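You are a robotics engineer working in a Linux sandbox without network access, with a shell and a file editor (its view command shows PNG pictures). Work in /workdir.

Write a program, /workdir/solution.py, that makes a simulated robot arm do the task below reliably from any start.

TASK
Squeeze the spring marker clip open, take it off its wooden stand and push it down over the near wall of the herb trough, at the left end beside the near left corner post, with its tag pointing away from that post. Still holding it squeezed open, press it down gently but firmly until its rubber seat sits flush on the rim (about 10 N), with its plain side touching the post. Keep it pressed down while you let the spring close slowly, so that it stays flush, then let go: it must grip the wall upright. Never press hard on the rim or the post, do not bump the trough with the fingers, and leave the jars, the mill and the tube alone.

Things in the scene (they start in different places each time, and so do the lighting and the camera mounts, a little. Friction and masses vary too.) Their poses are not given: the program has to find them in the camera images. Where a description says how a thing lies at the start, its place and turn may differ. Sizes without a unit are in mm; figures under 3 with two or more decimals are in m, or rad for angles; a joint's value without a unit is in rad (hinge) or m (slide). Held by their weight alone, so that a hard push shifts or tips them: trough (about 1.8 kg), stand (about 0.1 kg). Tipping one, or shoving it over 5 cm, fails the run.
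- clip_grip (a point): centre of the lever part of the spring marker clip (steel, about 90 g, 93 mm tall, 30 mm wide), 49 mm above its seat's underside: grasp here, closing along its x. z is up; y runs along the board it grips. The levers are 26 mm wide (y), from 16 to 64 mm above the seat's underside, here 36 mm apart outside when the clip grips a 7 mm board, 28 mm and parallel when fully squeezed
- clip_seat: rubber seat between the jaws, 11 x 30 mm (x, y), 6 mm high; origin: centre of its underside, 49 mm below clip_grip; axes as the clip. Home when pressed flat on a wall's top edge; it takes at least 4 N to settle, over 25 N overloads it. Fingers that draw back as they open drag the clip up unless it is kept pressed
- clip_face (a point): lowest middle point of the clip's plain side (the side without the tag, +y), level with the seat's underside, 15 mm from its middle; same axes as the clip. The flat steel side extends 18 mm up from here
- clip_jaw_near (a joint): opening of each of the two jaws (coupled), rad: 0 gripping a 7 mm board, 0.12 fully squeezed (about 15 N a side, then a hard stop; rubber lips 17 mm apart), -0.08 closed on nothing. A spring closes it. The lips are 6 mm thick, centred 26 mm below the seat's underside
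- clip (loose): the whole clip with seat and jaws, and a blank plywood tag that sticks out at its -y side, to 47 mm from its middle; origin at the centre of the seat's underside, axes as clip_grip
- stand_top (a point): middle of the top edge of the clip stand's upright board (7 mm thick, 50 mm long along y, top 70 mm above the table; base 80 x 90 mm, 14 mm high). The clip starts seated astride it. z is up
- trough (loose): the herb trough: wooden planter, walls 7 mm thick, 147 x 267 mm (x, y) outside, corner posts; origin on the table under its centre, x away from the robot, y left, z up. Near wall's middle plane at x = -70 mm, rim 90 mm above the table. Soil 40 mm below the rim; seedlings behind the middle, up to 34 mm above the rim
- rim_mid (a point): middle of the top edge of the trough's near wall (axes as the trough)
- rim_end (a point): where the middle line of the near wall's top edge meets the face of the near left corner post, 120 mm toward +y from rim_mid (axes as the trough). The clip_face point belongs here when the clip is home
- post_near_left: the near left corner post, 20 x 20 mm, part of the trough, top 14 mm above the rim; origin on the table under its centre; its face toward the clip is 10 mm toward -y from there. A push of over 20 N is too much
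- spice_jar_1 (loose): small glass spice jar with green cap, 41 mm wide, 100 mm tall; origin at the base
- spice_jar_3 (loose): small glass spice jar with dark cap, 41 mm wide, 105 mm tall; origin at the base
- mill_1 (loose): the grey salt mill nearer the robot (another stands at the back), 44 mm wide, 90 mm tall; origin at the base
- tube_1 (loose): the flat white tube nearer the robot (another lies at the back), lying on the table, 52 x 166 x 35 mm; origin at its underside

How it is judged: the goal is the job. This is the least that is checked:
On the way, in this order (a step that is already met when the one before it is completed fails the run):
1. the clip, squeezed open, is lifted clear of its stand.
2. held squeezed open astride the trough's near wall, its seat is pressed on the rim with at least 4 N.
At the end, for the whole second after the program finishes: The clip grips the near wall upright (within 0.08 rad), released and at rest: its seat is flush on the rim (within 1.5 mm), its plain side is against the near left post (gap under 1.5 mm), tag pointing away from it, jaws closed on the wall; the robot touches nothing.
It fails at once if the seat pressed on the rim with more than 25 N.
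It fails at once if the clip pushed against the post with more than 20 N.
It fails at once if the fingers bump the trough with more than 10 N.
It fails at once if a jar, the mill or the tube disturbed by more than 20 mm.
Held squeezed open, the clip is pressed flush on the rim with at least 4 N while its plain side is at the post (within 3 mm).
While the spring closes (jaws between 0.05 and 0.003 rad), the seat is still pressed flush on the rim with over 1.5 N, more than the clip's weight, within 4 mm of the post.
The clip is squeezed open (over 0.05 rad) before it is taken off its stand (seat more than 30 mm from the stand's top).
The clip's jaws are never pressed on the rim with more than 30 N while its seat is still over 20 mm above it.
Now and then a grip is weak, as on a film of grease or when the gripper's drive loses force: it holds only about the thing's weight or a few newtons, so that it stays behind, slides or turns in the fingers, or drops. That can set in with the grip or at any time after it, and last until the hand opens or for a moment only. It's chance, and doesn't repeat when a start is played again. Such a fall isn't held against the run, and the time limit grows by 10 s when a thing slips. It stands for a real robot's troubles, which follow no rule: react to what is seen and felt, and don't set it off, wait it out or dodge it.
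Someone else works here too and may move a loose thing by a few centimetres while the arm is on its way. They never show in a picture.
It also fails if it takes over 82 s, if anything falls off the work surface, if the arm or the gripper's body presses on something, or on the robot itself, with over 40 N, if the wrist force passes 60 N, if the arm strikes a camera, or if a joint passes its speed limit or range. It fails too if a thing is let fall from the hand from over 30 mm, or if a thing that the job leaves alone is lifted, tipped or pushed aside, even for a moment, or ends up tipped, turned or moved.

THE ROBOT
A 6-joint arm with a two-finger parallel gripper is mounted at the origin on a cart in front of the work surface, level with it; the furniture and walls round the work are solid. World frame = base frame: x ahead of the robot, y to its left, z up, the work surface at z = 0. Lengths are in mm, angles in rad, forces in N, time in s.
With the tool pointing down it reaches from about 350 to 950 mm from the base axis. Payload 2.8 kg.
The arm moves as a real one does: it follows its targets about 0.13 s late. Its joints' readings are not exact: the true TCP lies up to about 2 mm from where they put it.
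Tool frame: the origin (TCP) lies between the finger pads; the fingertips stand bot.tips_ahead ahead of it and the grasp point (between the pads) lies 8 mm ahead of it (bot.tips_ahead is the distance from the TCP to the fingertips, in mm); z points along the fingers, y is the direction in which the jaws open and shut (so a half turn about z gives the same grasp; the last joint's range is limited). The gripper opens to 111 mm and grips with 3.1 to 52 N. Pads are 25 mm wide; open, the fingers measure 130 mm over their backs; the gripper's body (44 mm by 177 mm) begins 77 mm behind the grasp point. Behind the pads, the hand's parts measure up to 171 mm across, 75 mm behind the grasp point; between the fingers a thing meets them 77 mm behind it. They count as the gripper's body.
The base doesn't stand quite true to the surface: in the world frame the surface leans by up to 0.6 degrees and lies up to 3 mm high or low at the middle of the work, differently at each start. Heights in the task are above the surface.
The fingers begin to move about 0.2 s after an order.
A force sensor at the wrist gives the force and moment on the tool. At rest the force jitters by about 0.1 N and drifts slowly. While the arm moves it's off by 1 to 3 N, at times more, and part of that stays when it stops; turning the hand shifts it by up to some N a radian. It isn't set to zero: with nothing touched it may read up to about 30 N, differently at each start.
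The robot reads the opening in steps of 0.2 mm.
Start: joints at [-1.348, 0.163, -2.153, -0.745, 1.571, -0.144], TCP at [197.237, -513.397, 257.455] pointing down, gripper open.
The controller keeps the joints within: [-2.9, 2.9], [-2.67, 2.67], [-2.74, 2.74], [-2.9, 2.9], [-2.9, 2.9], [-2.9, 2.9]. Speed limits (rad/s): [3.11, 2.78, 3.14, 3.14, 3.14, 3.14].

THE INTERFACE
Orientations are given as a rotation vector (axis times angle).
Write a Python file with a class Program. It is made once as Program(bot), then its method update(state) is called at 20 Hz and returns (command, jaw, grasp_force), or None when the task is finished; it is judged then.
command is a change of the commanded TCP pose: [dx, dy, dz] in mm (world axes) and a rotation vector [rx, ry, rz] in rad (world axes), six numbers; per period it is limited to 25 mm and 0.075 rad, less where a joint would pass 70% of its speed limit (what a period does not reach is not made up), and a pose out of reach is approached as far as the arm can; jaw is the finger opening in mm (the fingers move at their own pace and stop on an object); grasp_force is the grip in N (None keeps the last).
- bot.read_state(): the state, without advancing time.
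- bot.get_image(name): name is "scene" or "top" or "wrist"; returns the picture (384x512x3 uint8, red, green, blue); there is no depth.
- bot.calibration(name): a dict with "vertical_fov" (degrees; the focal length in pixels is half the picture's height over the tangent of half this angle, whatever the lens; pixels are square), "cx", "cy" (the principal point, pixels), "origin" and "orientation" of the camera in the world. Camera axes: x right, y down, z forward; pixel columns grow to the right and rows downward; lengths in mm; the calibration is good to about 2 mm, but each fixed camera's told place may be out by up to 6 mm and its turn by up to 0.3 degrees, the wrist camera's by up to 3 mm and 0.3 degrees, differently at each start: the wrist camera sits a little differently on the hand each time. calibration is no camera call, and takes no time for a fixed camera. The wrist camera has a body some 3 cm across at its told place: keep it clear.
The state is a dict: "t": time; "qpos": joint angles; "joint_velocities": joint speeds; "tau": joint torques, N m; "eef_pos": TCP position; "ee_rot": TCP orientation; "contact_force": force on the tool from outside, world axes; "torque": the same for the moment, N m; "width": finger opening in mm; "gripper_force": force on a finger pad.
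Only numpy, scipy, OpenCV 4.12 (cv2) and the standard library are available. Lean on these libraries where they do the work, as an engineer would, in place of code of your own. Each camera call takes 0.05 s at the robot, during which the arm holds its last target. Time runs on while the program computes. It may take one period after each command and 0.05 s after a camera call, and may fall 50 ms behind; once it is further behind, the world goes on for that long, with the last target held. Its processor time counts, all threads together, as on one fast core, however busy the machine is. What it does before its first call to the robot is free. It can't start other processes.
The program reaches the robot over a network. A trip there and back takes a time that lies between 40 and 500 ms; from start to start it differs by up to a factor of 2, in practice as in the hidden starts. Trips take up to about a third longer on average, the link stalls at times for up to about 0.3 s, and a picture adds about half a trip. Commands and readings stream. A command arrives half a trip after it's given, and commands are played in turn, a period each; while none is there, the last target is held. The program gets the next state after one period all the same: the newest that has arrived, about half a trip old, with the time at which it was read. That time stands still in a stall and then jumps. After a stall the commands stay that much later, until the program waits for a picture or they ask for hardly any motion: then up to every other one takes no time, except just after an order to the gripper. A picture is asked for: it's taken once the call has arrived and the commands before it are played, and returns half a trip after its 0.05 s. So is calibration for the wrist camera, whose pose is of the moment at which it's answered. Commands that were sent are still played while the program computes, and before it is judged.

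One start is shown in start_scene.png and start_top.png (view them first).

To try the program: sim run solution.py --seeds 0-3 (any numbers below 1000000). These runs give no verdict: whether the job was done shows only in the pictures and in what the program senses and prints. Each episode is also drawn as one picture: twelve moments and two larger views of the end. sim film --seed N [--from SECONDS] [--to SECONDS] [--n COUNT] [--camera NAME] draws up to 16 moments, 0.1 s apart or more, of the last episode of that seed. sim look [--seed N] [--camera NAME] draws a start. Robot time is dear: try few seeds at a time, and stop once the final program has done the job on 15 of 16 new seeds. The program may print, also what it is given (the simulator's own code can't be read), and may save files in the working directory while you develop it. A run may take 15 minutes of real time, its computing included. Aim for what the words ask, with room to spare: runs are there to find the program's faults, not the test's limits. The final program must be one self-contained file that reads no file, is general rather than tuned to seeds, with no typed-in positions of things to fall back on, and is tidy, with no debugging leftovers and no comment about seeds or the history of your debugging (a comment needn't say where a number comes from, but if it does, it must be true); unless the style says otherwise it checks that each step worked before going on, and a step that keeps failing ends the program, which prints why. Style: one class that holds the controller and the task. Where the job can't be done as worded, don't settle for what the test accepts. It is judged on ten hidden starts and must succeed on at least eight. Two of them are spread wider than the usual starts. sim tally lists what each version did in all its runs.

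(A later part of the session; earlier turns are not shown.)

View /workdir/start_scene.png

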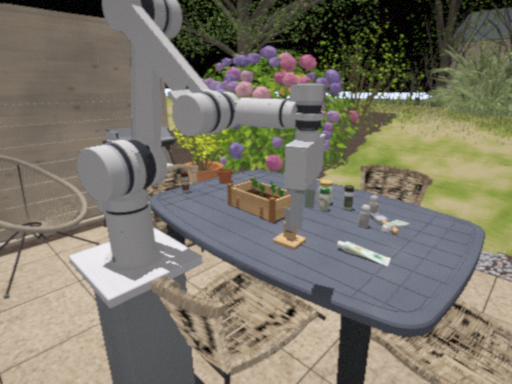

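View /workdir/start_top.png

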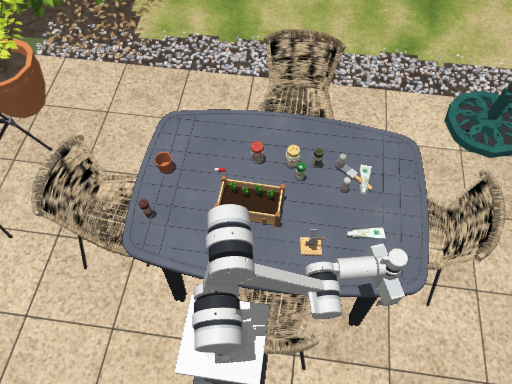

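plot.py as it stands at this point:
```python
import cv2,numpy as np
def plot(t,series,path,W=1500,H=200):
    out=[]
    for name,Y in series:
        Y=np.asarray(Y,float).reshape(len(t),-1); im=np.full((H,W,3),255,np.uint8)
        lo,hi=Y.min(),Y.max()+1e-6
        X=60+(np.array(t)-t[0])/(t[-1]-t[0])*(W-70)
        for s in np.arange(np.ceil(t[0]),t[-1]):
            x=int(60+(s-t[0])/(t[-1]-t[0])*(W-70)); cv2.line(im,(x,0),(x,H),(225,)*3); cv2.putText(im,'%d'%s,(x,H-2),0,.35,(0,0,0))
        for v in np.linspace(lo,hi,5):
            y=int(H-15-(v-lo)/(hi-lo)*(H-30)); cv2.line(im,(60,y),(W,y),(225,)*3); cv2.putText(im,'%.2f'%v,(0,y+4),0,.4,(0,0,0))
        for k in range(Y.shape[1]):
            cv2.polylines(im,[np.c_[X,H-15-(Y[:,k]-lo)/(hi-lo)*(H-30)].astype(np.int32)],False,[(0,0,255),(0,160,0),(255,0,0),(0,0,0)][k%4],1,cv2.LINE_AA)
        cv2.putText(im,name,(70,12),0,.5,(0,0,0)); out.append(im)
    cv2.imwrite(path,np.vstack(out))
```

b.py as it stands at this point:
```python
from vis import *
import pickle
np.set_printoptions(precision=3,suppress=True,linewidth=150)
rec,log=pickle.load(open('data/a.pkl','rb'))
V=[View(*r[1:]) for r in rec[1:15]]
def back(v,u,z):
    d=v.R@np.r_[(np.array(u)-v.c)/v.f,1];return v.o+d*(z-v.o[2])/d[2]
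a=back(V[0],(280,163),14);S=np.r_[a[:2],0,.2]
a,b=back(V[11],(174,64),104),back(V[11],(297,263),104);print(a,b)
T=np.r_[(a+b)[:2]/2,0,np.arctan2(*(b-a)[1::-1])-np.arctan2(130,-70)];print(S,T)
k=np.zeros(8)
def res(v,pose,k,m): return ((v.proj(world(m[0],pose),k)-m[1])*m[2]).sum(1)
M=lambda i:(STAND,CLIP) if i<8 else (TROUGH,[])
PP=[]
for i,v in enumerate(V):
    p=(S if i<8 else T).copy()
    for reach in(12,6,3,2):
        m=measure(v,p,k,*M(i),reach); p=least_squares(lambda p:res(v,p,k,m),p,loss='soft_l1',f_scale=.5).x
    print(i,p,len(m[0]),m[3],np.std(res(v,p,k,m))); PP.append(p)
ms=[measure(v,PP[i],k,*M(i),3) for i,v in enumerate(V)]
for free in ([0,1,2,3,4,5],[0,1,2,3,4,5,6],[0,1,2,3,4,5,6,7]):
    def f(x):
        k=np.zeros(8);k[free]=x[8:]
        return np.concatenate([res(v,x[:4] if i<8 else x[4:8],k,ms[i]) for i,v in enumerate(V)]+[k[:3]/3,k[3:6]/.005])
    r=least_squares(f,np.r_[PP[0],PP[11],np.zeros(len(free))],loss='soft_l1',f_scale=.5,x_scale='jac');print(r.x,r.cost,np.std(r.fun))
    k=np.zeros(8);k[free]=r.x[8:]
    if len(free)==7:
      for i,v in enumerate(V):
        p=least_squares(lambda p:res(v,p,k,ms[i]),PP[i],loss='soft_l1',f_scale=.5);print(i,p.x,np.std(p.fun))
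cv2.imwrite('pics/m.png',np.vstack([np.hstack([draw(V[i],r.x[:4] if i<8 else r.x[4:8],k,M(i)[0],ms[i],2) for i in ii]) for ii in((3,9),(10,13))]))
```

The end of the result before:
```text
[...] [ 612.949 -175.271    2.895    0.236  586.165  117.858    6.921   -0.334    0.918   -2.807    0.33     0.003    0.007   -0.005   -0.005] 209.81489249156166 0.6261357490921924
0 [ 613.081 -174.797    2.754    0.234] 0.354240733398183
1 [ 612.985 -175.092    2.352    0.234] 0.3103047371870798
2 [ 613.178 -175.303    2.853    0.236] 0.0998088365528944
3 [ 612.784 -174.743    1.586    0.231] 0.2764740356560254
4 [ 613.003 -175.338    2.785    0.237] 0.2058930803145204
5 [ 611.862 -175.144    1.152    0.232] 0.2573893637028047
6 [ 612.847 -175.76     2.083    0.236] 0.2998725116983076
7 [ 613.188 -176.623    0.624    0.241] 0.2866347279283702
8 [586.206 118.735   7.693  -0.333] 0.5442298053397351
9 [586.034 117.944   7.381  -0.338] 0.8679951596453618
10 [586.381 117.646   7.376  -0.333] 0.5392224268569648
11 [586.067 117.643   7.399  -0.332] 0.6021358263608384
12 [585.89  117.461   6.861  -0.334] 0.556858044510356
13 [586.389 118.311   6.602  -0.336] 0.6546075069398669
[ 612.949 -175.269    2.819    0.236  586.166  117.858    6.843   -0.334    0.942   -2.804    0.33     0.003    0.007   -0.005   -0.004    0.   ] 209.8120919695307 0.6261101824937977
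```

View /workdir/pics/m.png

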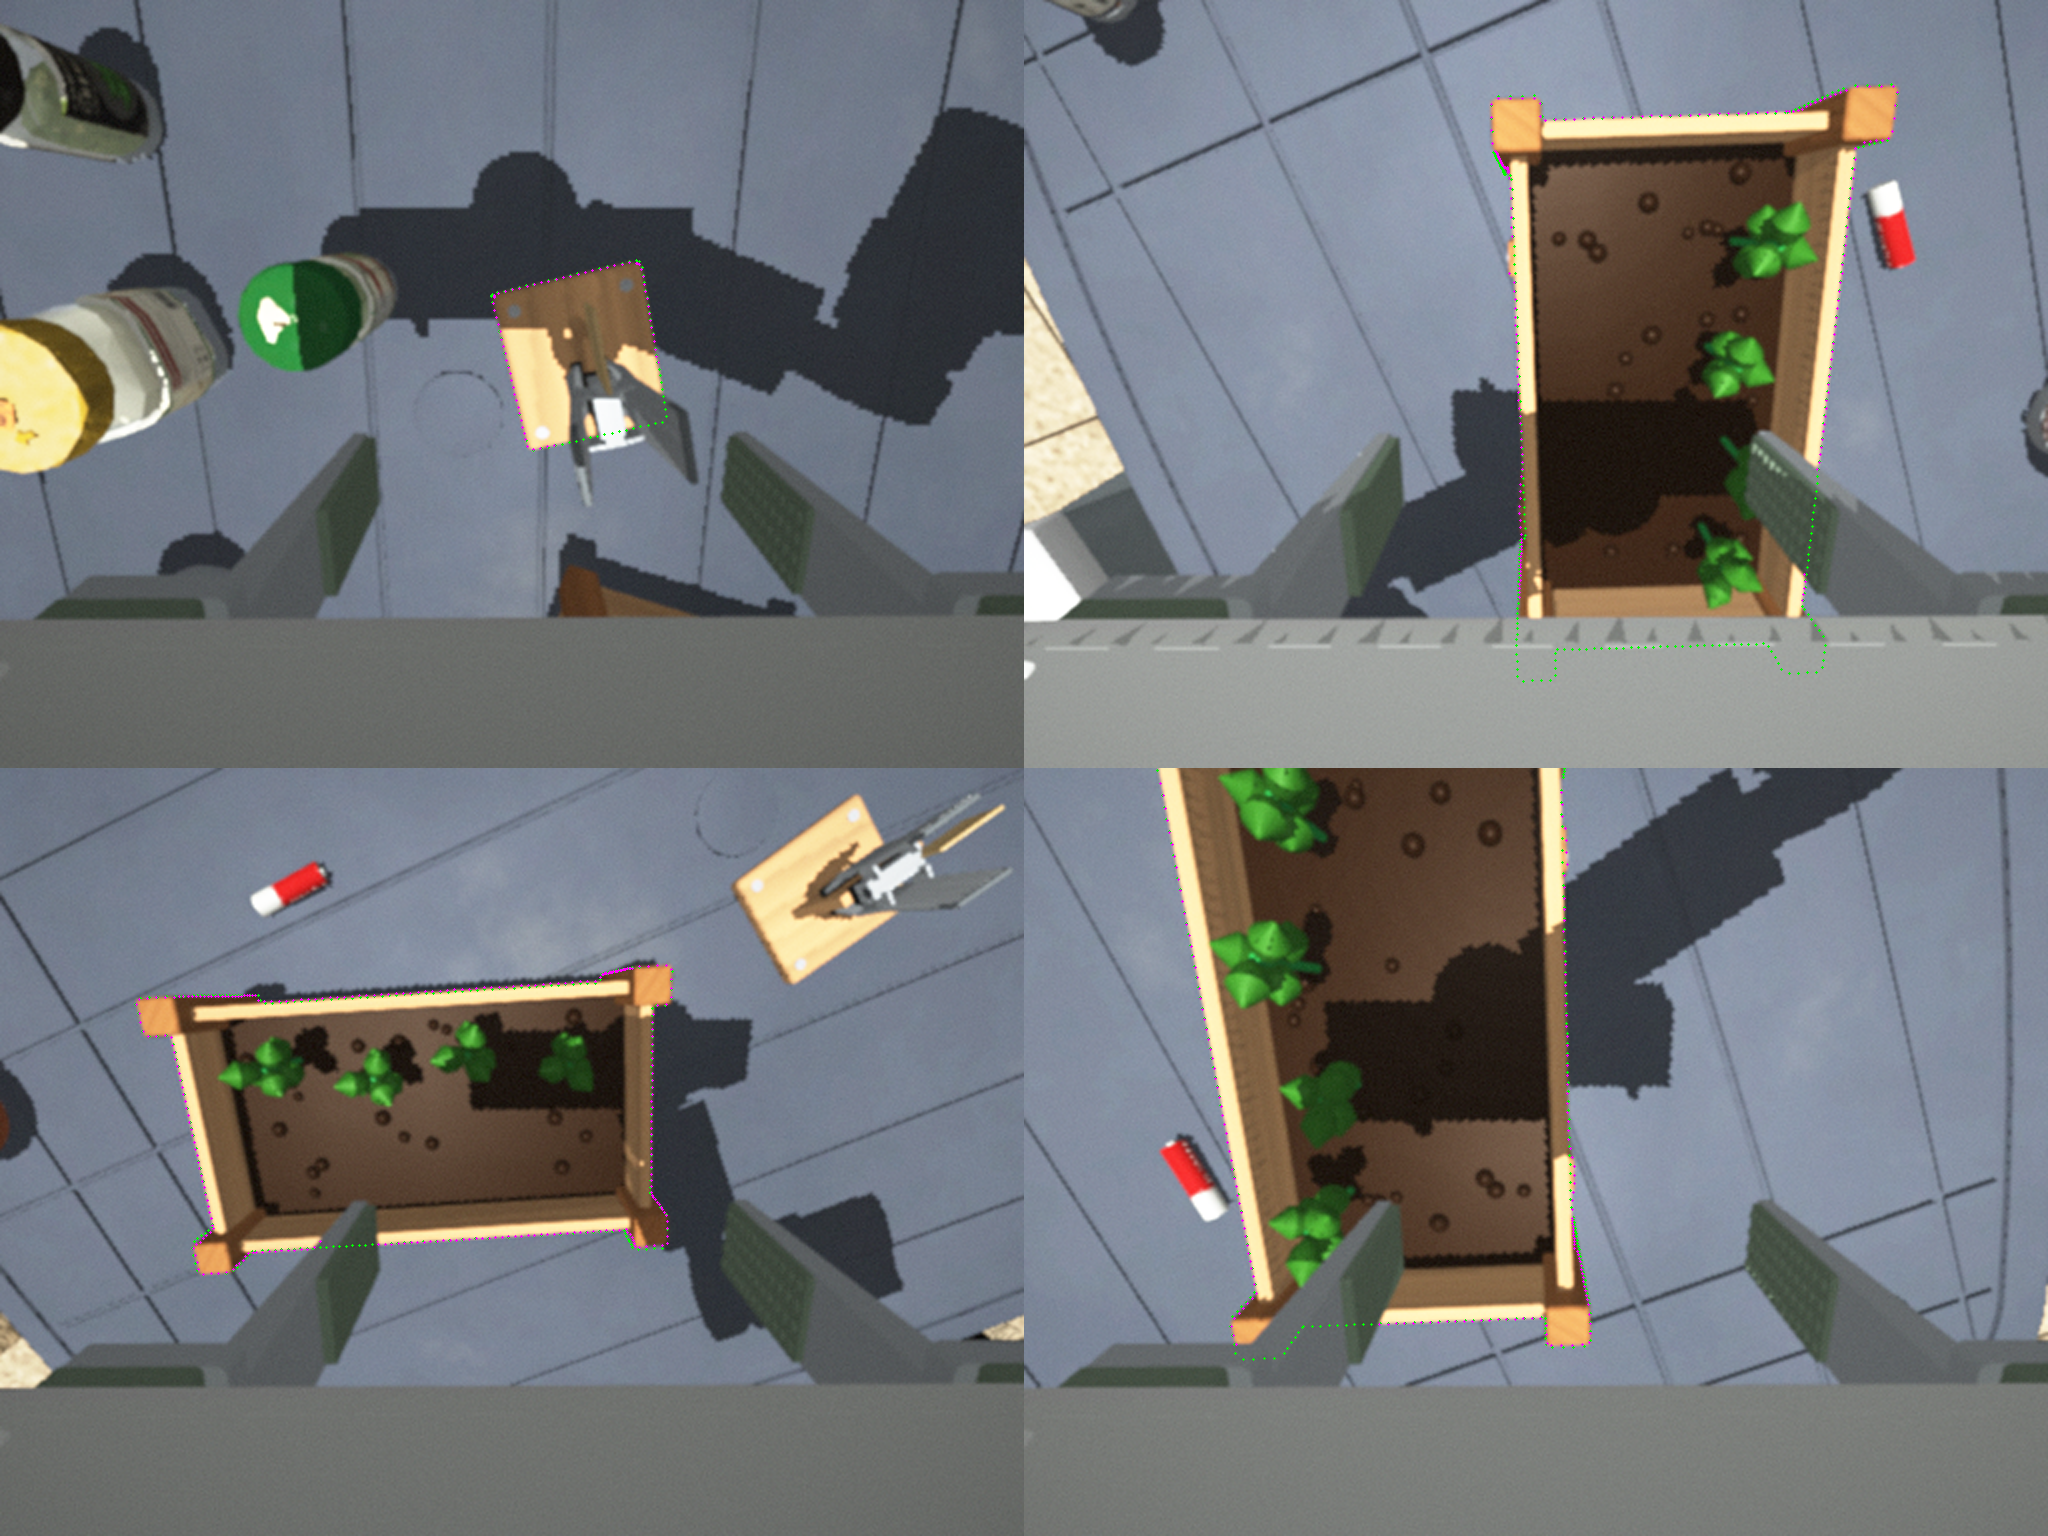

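```bash
cd /workdir; cat > solution.py <<'E'
"""Move the spring marker clip from its stand to the near left end of the herb trough."""
import itertools

import cv2
import numpy as np
from scipy.ndimage import gaussian_filter1d, map_coordinates
from scipy.optimize import least_squares
from scipy.spatial.transform import Rotation as Rot

DT = 0.05
UP = np.array([0.0, 0.0, 1.0])


def box(x, y, z):
    """Axis-aligned box as its low and high corner."""
    return np.array([x, y, z], float).T


# Wooden solids, and what may hide them, in each thing's own frame (origin on the table).
TROUGH = dict(
    name="trough", top=90.0, hidden=[],
    solids=[box((-73.5, 73.5), (-133.5, 133.5), (0, 90))]
    + [box((x - 10, x + 10), (y - 10, y + 10), (0, 104)) for x in (-70, 70) for y in (-130, 130)])
STAND = dict(
    name="stand", top=14.0, solids=[box((-40, 40), (-45, 45), (0, 14))],
    hidden=[box((-21, 21), (-17, 17), (40, 136)), box((-3, 3), (-49, 49), (70, 110))])
STAND_SEAT = np.array([0.0, 0.0, 70.0])
TROUGH_SEAT = np.array([-70.0, 105.0, 90.0])
SEAT_TO_TCP = 57.0
HAND_ROW = 300


class Failure(Exception):
    pass


def turn(yaw):
    return Rot.from_rotvec(yaw * UP).as_matrix()


def down(yaw):
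    return Rot.from_rotvec(yaw * UP) * Rot.from_rotvec([np.pi, 0, 0])


def wrap(angle):
    return (angle + np.pi) % (2 * np.pi) - np.pi


def to_world(points, pose):
    return points @ turn(pose[3]).T + pose[:3]


def corners(b):
    return np.array(list(itertools.product(*b.T)))


def ray_hits(eye, points, b):
    d = points - eye
    t = (b[:, None, :] - eye) / np.where(abs(d) < 1e-9, 1e-9, d)
    return t.min(0).max(1) < t.max(0).min(1)


class View:
    def __init__(self, image, calibration, state, mount):
        self.image = image
        self.focal = image.shape[0] / 2 / np.tan(np.radians(calibration["vertical_fov"] / 2))
        self.centre = np.array([calibration["cx"], calibration["cy"]])
        self.told = calibration["origin"], Rot.from_rotvec(calibration["orientation"]).as_matrix()
        self.tool = Rot.from_rotvec(state["ee_rot"]).as_matrix()
        self.tcp, self.width = state["eef_pos"], state["width"]
        rgb = image.astype(np.float32)
        self.wood = rgb[..., 0] - 0.85 * rgb[..., 2]
        self.warm = np.clip(((rgb[..., 0] - rgb[..., 2]) / (rgb[..., 0] + rgb[..., 2] + 20) - 0.04) / 0.1, 0, 1)
        self.set_mount(mount)

    def set_mount(self, mount):
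        self.eye = self.told[0] + self.tool @ mount[:3]
        self.axes = self.tool @ Rot.from_rotvec(mount[3:]).as_matrix() @ self.tool.T @ self.told[1]

    def project(self, points):
        q = (points - self.eye) @ self.axes
        return self.centre + self.focal * q[..., :2] / np.maximum(q[..., 2:], 1.0)

    def hand_mask(self):
        mask = np.zeros(self.wood.shape, np.uint8)
        mask[HAND_ROW:] = 1
        w = self.width / 2
        parts = [box((-15, 15), sorted((s * (w - 2), s * (w + 13))), (-60, 21)) for s in (-1, 1)]
        for b in parts:
            hull = cv2.convexHull(self.project(corners(b) @ self.tool.T + self.tcp).astype(np.int32))
            cv2.fillConvexPoly(mask, hull, 1)
        return mask

    def search(self, model, centre, span, yaws, cell):
        """Best (score, pose) of the model's silhouette within span of centre."""
        top = model["top"]
        solids = [corners(b) for b in model["solids"]]
        band = 3
        def flat(pose):
            out = []
            for c in solids:
                p = to_world(c, pose)
                out.append((self.eye + (p - self.eye) * ((top - self.eye[2]) / (p[:, 2:] - self.eye[2])))[:, :2] - centre)
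            return out
        shapes = [flat(np.r_[centre, 0, yaw]) for yaw in yaws]
        half = int(np.abs(shapes).max() / cell) + band + 2
        reach = int(span / cell)
        g = np.arange(-half - reach, half + reach + 1) * cell
        grid = np.stack(np.broadcast_arrays(centre[0] + g[None], centre[1] + g[:, None], top), -1)
        uv = self.project(grid).astype(np.float32)
        plan = cv2.remap(np.where(self.hand_mask(), 0, 2 * self.warm - 1).astype(np.float32), uv, None, cv2.INTER_LINEAR)
        kernel = cv2.getStructuringElement(cv2.MORPH_ELLIPSE, (2 * band + 1,) * 2)
        best = (-np.inf, None)
        for yaw, shape in zip(yaws, shapes):
            mask = np.zeros((2 * half + 1,) * 2, np.uint8)
            for s in shape:
                cv2.fillConvexPoly(mask, cv2.convexHull(np.round(s / cell + half).astype(np.int32)), 1)
            inner, outer = mask - cv2.erode(mask, kernel), cv2.dilate(mask, kernel) - mask
            template = (inner / inner.sum() - outer / outer.sum()).astype(np.float32) / 2
            _, score, _, at = cv2.minMaxLoc(cv2.matchTemplate(plan, template, cv2.TM_CCORR))
            if score > best[0]:
                best = score, np.r_[centre + (np.array(at) - reach) * cell, 0, yaw]
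        return best

    def outline(self, model, pose):
        eye = (self.eye - pose[:3]) @ turn(pose[3])
        rows = []
        for b, a in itertools.product(model["solids"], range(3)):
            i, j = (a + 1) % 3, (a + 2) % 3
            for si, sj in itertools.product((0, 1), repeat=2):
                if ((eye[i] > b[si, i]) == si) == ((eye[j] > b[sj, j]) == sj):
                    continue
                p = np.zeros((int((b[1, a] - b[0, a]) / 4), 3))
                p[:, a], p[:, i], p[:, j] = np.linspace(b[0, a] + 3, b[1, a] - 3, len(p)), b[si, i], b[sj, j]
                along = np.eye(3)[a]
                out = np.cross(along, p[0] - eye)
                out *= np.sign(out @ (p[0] - b.mean(0))) / np.linalg.norm(out)
                rows.append(np.stack(np.broadcast_arrays(p, along, out)))
        p, along, out = np.concatenate(rows, axis=1)
        seen = np.ones(len(p), bool)
        for b in model["solids"]:
            seen &= ~ray_hits(eye, p + 0.3 * out, b) & ~ray_hits(eye, p + 3 * out, b)
        for b in model["hidden"]:
            seen &= ~ray_hits(eye, p, b)
        return p[seen], along[seen], out[seen]

    def edges(self, model, pose, reach):
        p, along, out = self.outline(model, pose)
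        uv = self.project(to_world(p, pose))
        tangent = self.project(to_world(p + along, pose)) - uv
        tangent /= np.linalg.norm(tangent, axis=1, keepdims=True)
        normal = tangent[:, ::-1] * [1, -1]
        normal *= np.sign(((self.project(to_world(p + out, pose)) - uv) * normal).sum(1))[:, None]
        seen = map_coordinates(self.hand_mask(), uv.T[::-1], order=0, cval=1) == 0
        p, uv, tangent, normal = p[seen], uv[seen], tangent[seen], normal[seen]
        s = np.arange(-reach - 2, reach + 2.01, 0.25)
        line = uv[:, None] + s[:, None] * normal[:, None]
        profile = np.mean([map_coordinates(self.wood, (line + k * tangent[:, None]).T[::-1], order=1, mode="nearest").T
                           for k in (-1, 0, 1)], axis=0)
        fall = -4 * gaussian_filter1d(profile, 2.5, axis=1, order=1)
        i = np.argmax(fall[:, 8:-8] * (profile[:, 16:] < 0.5 * profile[:, :-16]), axis=1) + 8
        a, b, c = (fall[np.arange(len(i)), i + k] for k in (-1, 0, 1))
        found = (b > 5) & (b >= a) & (b >= c)
        shift = s[i] + 0.125 * (a - c) / np.minimum(a - 2 * b + c, -1e-6)
        return (p[found], (uv + shift[:, None] * normal)[found], normal[found]), len(p)

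    def misfit(self, pose, edges):
        p, uv, normal = edges
        return ((self.project(to_world(p, pose)) - uv) * normal).sum(1)

    def refine(self, model, pose):
        for reach in (7, 4, 2):
            edges, total = self.edges(model, pose, reach)
            if len(edges[0]) < 20:
                return 0.0, pose, edges
            pose = least_squares(lambda x: np.r_[self.misfit(x, edges), x[2] / 6], pose, loss="soft_l1",
                                 f_scale=0.5, x_scale=[1, 1, 1, 0.01], max_nfev=15).x
        return np.sum(abs(self.misfit(pose, edges)) < 1.0) / total, pose, edges

    def locate(self, model, near):
        _, pose = self.search(model, near[:2], 75, near[3] + np.arange(-0.48, 0.49, 0.06), 2.5)
        _, pose = self.search(model, pose[:2], 12, pose[3] + np.arange(-0.06, 0.07, 0.03), 2.0)
        return self.refine(model, pose)

    def survey(self, model):
        yaws = np.arange(-np.pi / 2, np.pi / 2, 0.13)
        tiles = itertools.product((400, 640, 880), (-480, -240, 0, 240, 480))
        found = sorted((self.search(model, np.array(c, float), 125, yaws, 5.0) for c in tiles), key=lambda r: -r[0])
        return max((self.locate(model, pose) for _, pose in found[:3]), key=lambda r: r[0])


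class Program:
    def __init__(self, bot):
        self.bot = bot
        self.state = bot.read_state()
        self.pos = self.state["eef_pos"].copy()
        self.rot = Rot.from_rotvec(self.state["ee_rot"])
        self.jaw, self.grip = 111.0, 35.0
        self.mount = np.zeros(6)
        self.trips = []
        self.steps = self.task()

    def update(self, state):
        self.state = state
        try:
            command = next(self.steps)
        except StopIteration:
            return None
        except Failure as failure:
            print("Stopped:", failure)
            return None
        return command, self.jaw, self.grip

    @property
    def lag(self):
        return 0.2 + np.median(self.trips)

    def step(self, shift=(0, 0, 0), spin=(0, 0, 0)):
        self.pos = self.pos + shift
        self.rot = Rot.from_rotvec(spin) * self.rot
        return np.r_[shift, spin].astype(float)

    def wait(self, seconds):
        for _ in range(int(np.ceil(seconds / DT))):
            yield self.step()

    def move(self, pos, rot=None, speed=300.0):
        shift = pos - self.pos
        spin = np.zeros(3) if rot is None else (rot * self.rot.inv()).as_rotvec()
        length = np.linalg.norm(shift)
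        seconds = max(1.5 * length / speed, 1.5 * np.linalg.norm(spin) / 1.3, np.sqrt(length / 200), 0.2)
        u = np.linspace(0, 1, int(np.ceil(seconds / DT)) + 1)
        for share in np.diff(3 * u ** 2 - 2 * u ** 3):
            yield self.step(share * shift, share * spin)

    def look(self):
        yield from self.wait(0.35)
        image = self.bot.get_image("wrist")
        before = self.bot.read_state()["t"]
        calibration = self.bot.calibration("wrist")
        self.state = self.bot.read_state()
        self.trips.append(self.state["t"] - before)
        return View(image, calibration, self.state, self.mount)

    def calibrate(self, sights, pose):
        def misfit(x):
            mount = np.r_[x[4:6], 0, x[6:8], 0]
            for view, _ in sights:
                view.set_mount(mount)
            return np.concatenate([view.misfit(x[:4], edges) for view, edges in sights] + [x[4:6] / 2, x[6:8] / 0.001])
        x = least_squares(misfit, np.r_[pose, np.zeros(4)], loss="soft_l1", f_scale=0.5, x_scale="jac").x
        self.mount = np.r_[x[4:6], 0, x[6:8], 0]
        return x[:4]

    def force(self, seconds=0.3):
        readings = []
        for _ in range(int(seconds / DT)):
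            yield self.step()
            readings.append(self.state["contact_force"])
        return np.mean(readings, axis=0)

    def task(self):
        yield from self.move(np.array([400.0, -60, 510]), Rot.from_rotvec([0, -0.22, 0]) * down(0))
        view = yield from self.look()
        q, stand, _ = view.survey(STAND); print(q, stand)
        q, trough, _ = view.survey(TROUGH); print(q, trough)
        self.jaw = 76
        sights = []
        for h, a in ((200, 0), (200, -1), (165, -1)):
            yield from self.move(to_world(np.array([0, 0, h]), stand * [1, 1, 0, 1]), down(stand[3] + a * np.pi / 2))
            view = yield from self.look()
            q, pose, edges = view.locate(STAND, stand); print(self.state['t'], q, pose)
            sights.append((view, edges))
        stand = self.calibrate(sights, pose); print(stand, self.mount, self.trips)
        yield from self.move(to_world(STAND_SEAT + SEAT_TO_TCP * UP, stand), down(stand[3] - np.pi / 2), 60)
        view = yield from self.look()
        print(view.locate(STAND, stand)[:2])
        self.jaw = 20
        yield from self.wait(2)
        yield from self.look()
        yield from self.move(np.r_[self.pos[:2], 230], None, 120)
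        yield from self.look()
        yield from self.move(np.r_[to_world(TROUGH_SEAT - [0, 8, 0], trough)[:2], 230], down(trough[3] - np.pi / 2))
        view = yield from self.look()
        q, trough, _ = view.locate(TROUGH, trough); print(q, trough)
        yield from self.move(np.r_[to_world(TROUGH_SEAT - [0, 8, 0], trough)[:2], 200], down(trough[3] - np.pi / 2))
        view = yield from self.look()
        q, trough, _ = view.locate(TROUGH, trough); print(q, trough)
        yield from self.move(to_world(TROUGH_SEAT + [0, -6, SEAT_TO_TCP + 10], trough), down(trough[3] - np.pi / 2), 40)
        yield from self.look()
        zero = yield from self.force()
        ax = turn(trough[3]).T
        p0 = self.pos.copy()
        for d in (ax[0], -ax[0]):
            for i in range(100):
                if (self.state['contact_force'] - zero) @ d < -3: break
                yield self.step(d * 0.15)
            print('side', self.state['t'], ax @ (self.state['eef_pos'] - p0))
            yield from self.move(p0)
            yield from self.wait(.5)
        for i in range(200):
            if (self.state['contact_force'] - zero)[2] > 2: break
            yield self.step(-UP * 0.1)
        print('rim', self.state['t'], ax @ (self.state['eef_pos'] - p0))
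        yield from self.wait(1)
        yield from self.move(self.pos + 2.5 * UP)
        for i in range(200):
            if (self.state['contact_force'] - zero) @ ax[1] < -3: break
            yield self.step(ax[1] * 0.1)
        print('post', self.state['t'], ax @ (self.state['eef_pos'] - p0))
        yield from self.wait(1)
        for i in range(200):
            if (self.state['contact_force'] - zero)[2] > 9: break
            yield self.step(-UP * 0.05)
        yield from self.wait(1)
        yield from self.look()
        for w in np.arange(26, 48, .25):
            self.jaw = w
            yield self.step()
        self.jaw = 70
        yield from self.wait(1)
        yield from self.look()
        yield from self.move(self.pos + 50 * UP, None, 100)
        yield from self.look()
        yield from self.move(self.pos + 60 * ax[1], None, 100)
        yield from self.look()
E
cat > wrap.txt <<'E'

import pickle as _pk, os as _os, time as _tm
np.set_printoptions(precision=3, suppress=True, linewidth=160)
_P = Program
class _Bot:
    def __init__(s, b): s.b = b; s.rec = []; s.tips_ahead = b.tips_ahead
    def read_state(s): return s.b.read_state()
    def get_image(s, n): s.im = s.b.get_image(n); return s.im
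    def calibration(s, n):
        c = s.b.calibration(n); s.rec.append((s.im, c, s.b.read_state())); return c
class Program(_P):
    def __init__(s, bot):
        s._log = []; super().__init__(_Bot(bot))
    def _save(s):
        n = 'data/r%03d.pkl' % len([f for f in _os.listdir('data') if f[0] == 'r'])
        n = n[:-4] + '_%05d.pkl' % (int(abs(s._log[0][0]['contact_force'][0]) * 1e6) % 100000)
        _pk.dump((s.bot.rec, s._log, s.mount), open(n, 'wb')); print(n)
    def update(s, st):
        try: r = super().update(st)
        except Exception: s._save(); raise
        s._log.append((st, s.pos.copy(), s.jaw, s.rot.as_rotvec()))
        if r is None or (st['t'] > 80 and not hasattr(s, '_sv')): s._sv = 1; s._save()
        return r
E
cat > run.sh <<'E'
cat ${2:-solution.py} wrap.txt > dev.py; sim run dev.py --seeds $1
E
cat > show.py <<'E'
import pickle,sys,glob,cv2,numpy as np
from plot import plot
from scipy.spatial.transform import Rotation as R
f=sorted(glob.glob('data/r*'))[-1] if len(sys.argv)<2 or sys.argv[1]=='-' else glob.glob('data/*'+sys.argv[1]+'*')[0]
rec,log,mount=pickle.load(open(f,'rb'))
ims=[r[0][:,:,::-1].copy() for r in rec]
for i,(m,r) in enumerate(zip(ims,rec)): cv2.putText(m,'%d t=%.1f w=%.1f z=%.1f'%(i,r[2]['t'],r[2]['width'],r[2]['eef_pos'][2]),(5,370),0,.6,(255,255,255),2)
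ims+=[ims[0]*0]*(-len(ims)%4)
cv2.imwrite('pics/m.png',np.vstack([np.hstack(ims[i:i+4]) for i in range(0,len(ims),4)]))
a,b=(float(sys.argv[2]),float(sys.argv[3])) if len(sys.argv)>2 else (0,99)
L=[l for l in log if a<=l[0]['t']<=b]; t=[l[0]['t'] for l in L]
Rt=R.from_rotvec(L[-1][3]).as_matrix(); A=np.c_[-Rt[:,1],-Rt[:,0],-Rt[:,2]]
g=lambda k:np.array([l[0][k] for l in L]); F=(g('contact_force')-g('contact_force')[0])@A; P=(g('eef_pos')-L[0][1])@A; C=(np.array([l[1] for l in L])-L[0][1])@A
plot(t,[('F',F),('T',(g('torque')-g('torque')[0])@A)]+[('xyz'[i],np.clip(np.c_[P[:,i],C[:,i]],-25,25)) for i in range(3)]+[('w,jaw,gf',np.clip(np.c_[g('width'),[l[2] for l in L],g('gripper_force')],0,55))],'pics/p.png',W=1800,H=240)
E
bash run.sh 0; python3 show.py
```

View /workdir/pics/m.png

```text
seed 0: ran (43.88 s, 0.42 s of it while the program computed)
  peaks (forces smoothed over 0.04 s; joint_speed as a share of its limit): {'wrist_N': 27.16, 'joint_speed': 0.4}
  printed:
    1.0 [ 613.853 -175.723   -2.645    0.228]
    0.7363636363636363 [586.537 120.717   4.724  -0.341]
    6.3 1.0 [ 610.236 -177.004    1.248    0.226]
    8.675 1.0 [ 611.781 -172.848    2.823    0.224]
    9.6833 0.9848484848484849 [ 611.184 -172.797    2.172    0.225]
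    [ 612.954 -175.399    2.142    0.225] [ 2.875 -0.951  0.    -0.     0.     0.   ] [0.04999999999999982, 0.05830000000000002, 0.05000000000000071, 0.05829999999999913]
    (np.float64(0.9848484848484849), array([ 612.788, -175.558,    2.262,    0.227]))
    0.6983240223463687 [585.302 117.154   7.186  -0.345]
    0.6802325581395349 [584.892 115.964   7.608  -0.341]
    side 23.5 [ 5.841 -0.318  0.498]
    side 26.1 [-4.282 -0.434  0.691]
    rim 26.85 [-1.399  1.995  2.714]
    post 30.4 [0.614 3.552 4.371]
    data/r000_72280.pkl
seed 0 drawn, picture: /workdir/pics/film_3_0.png
1 run
```

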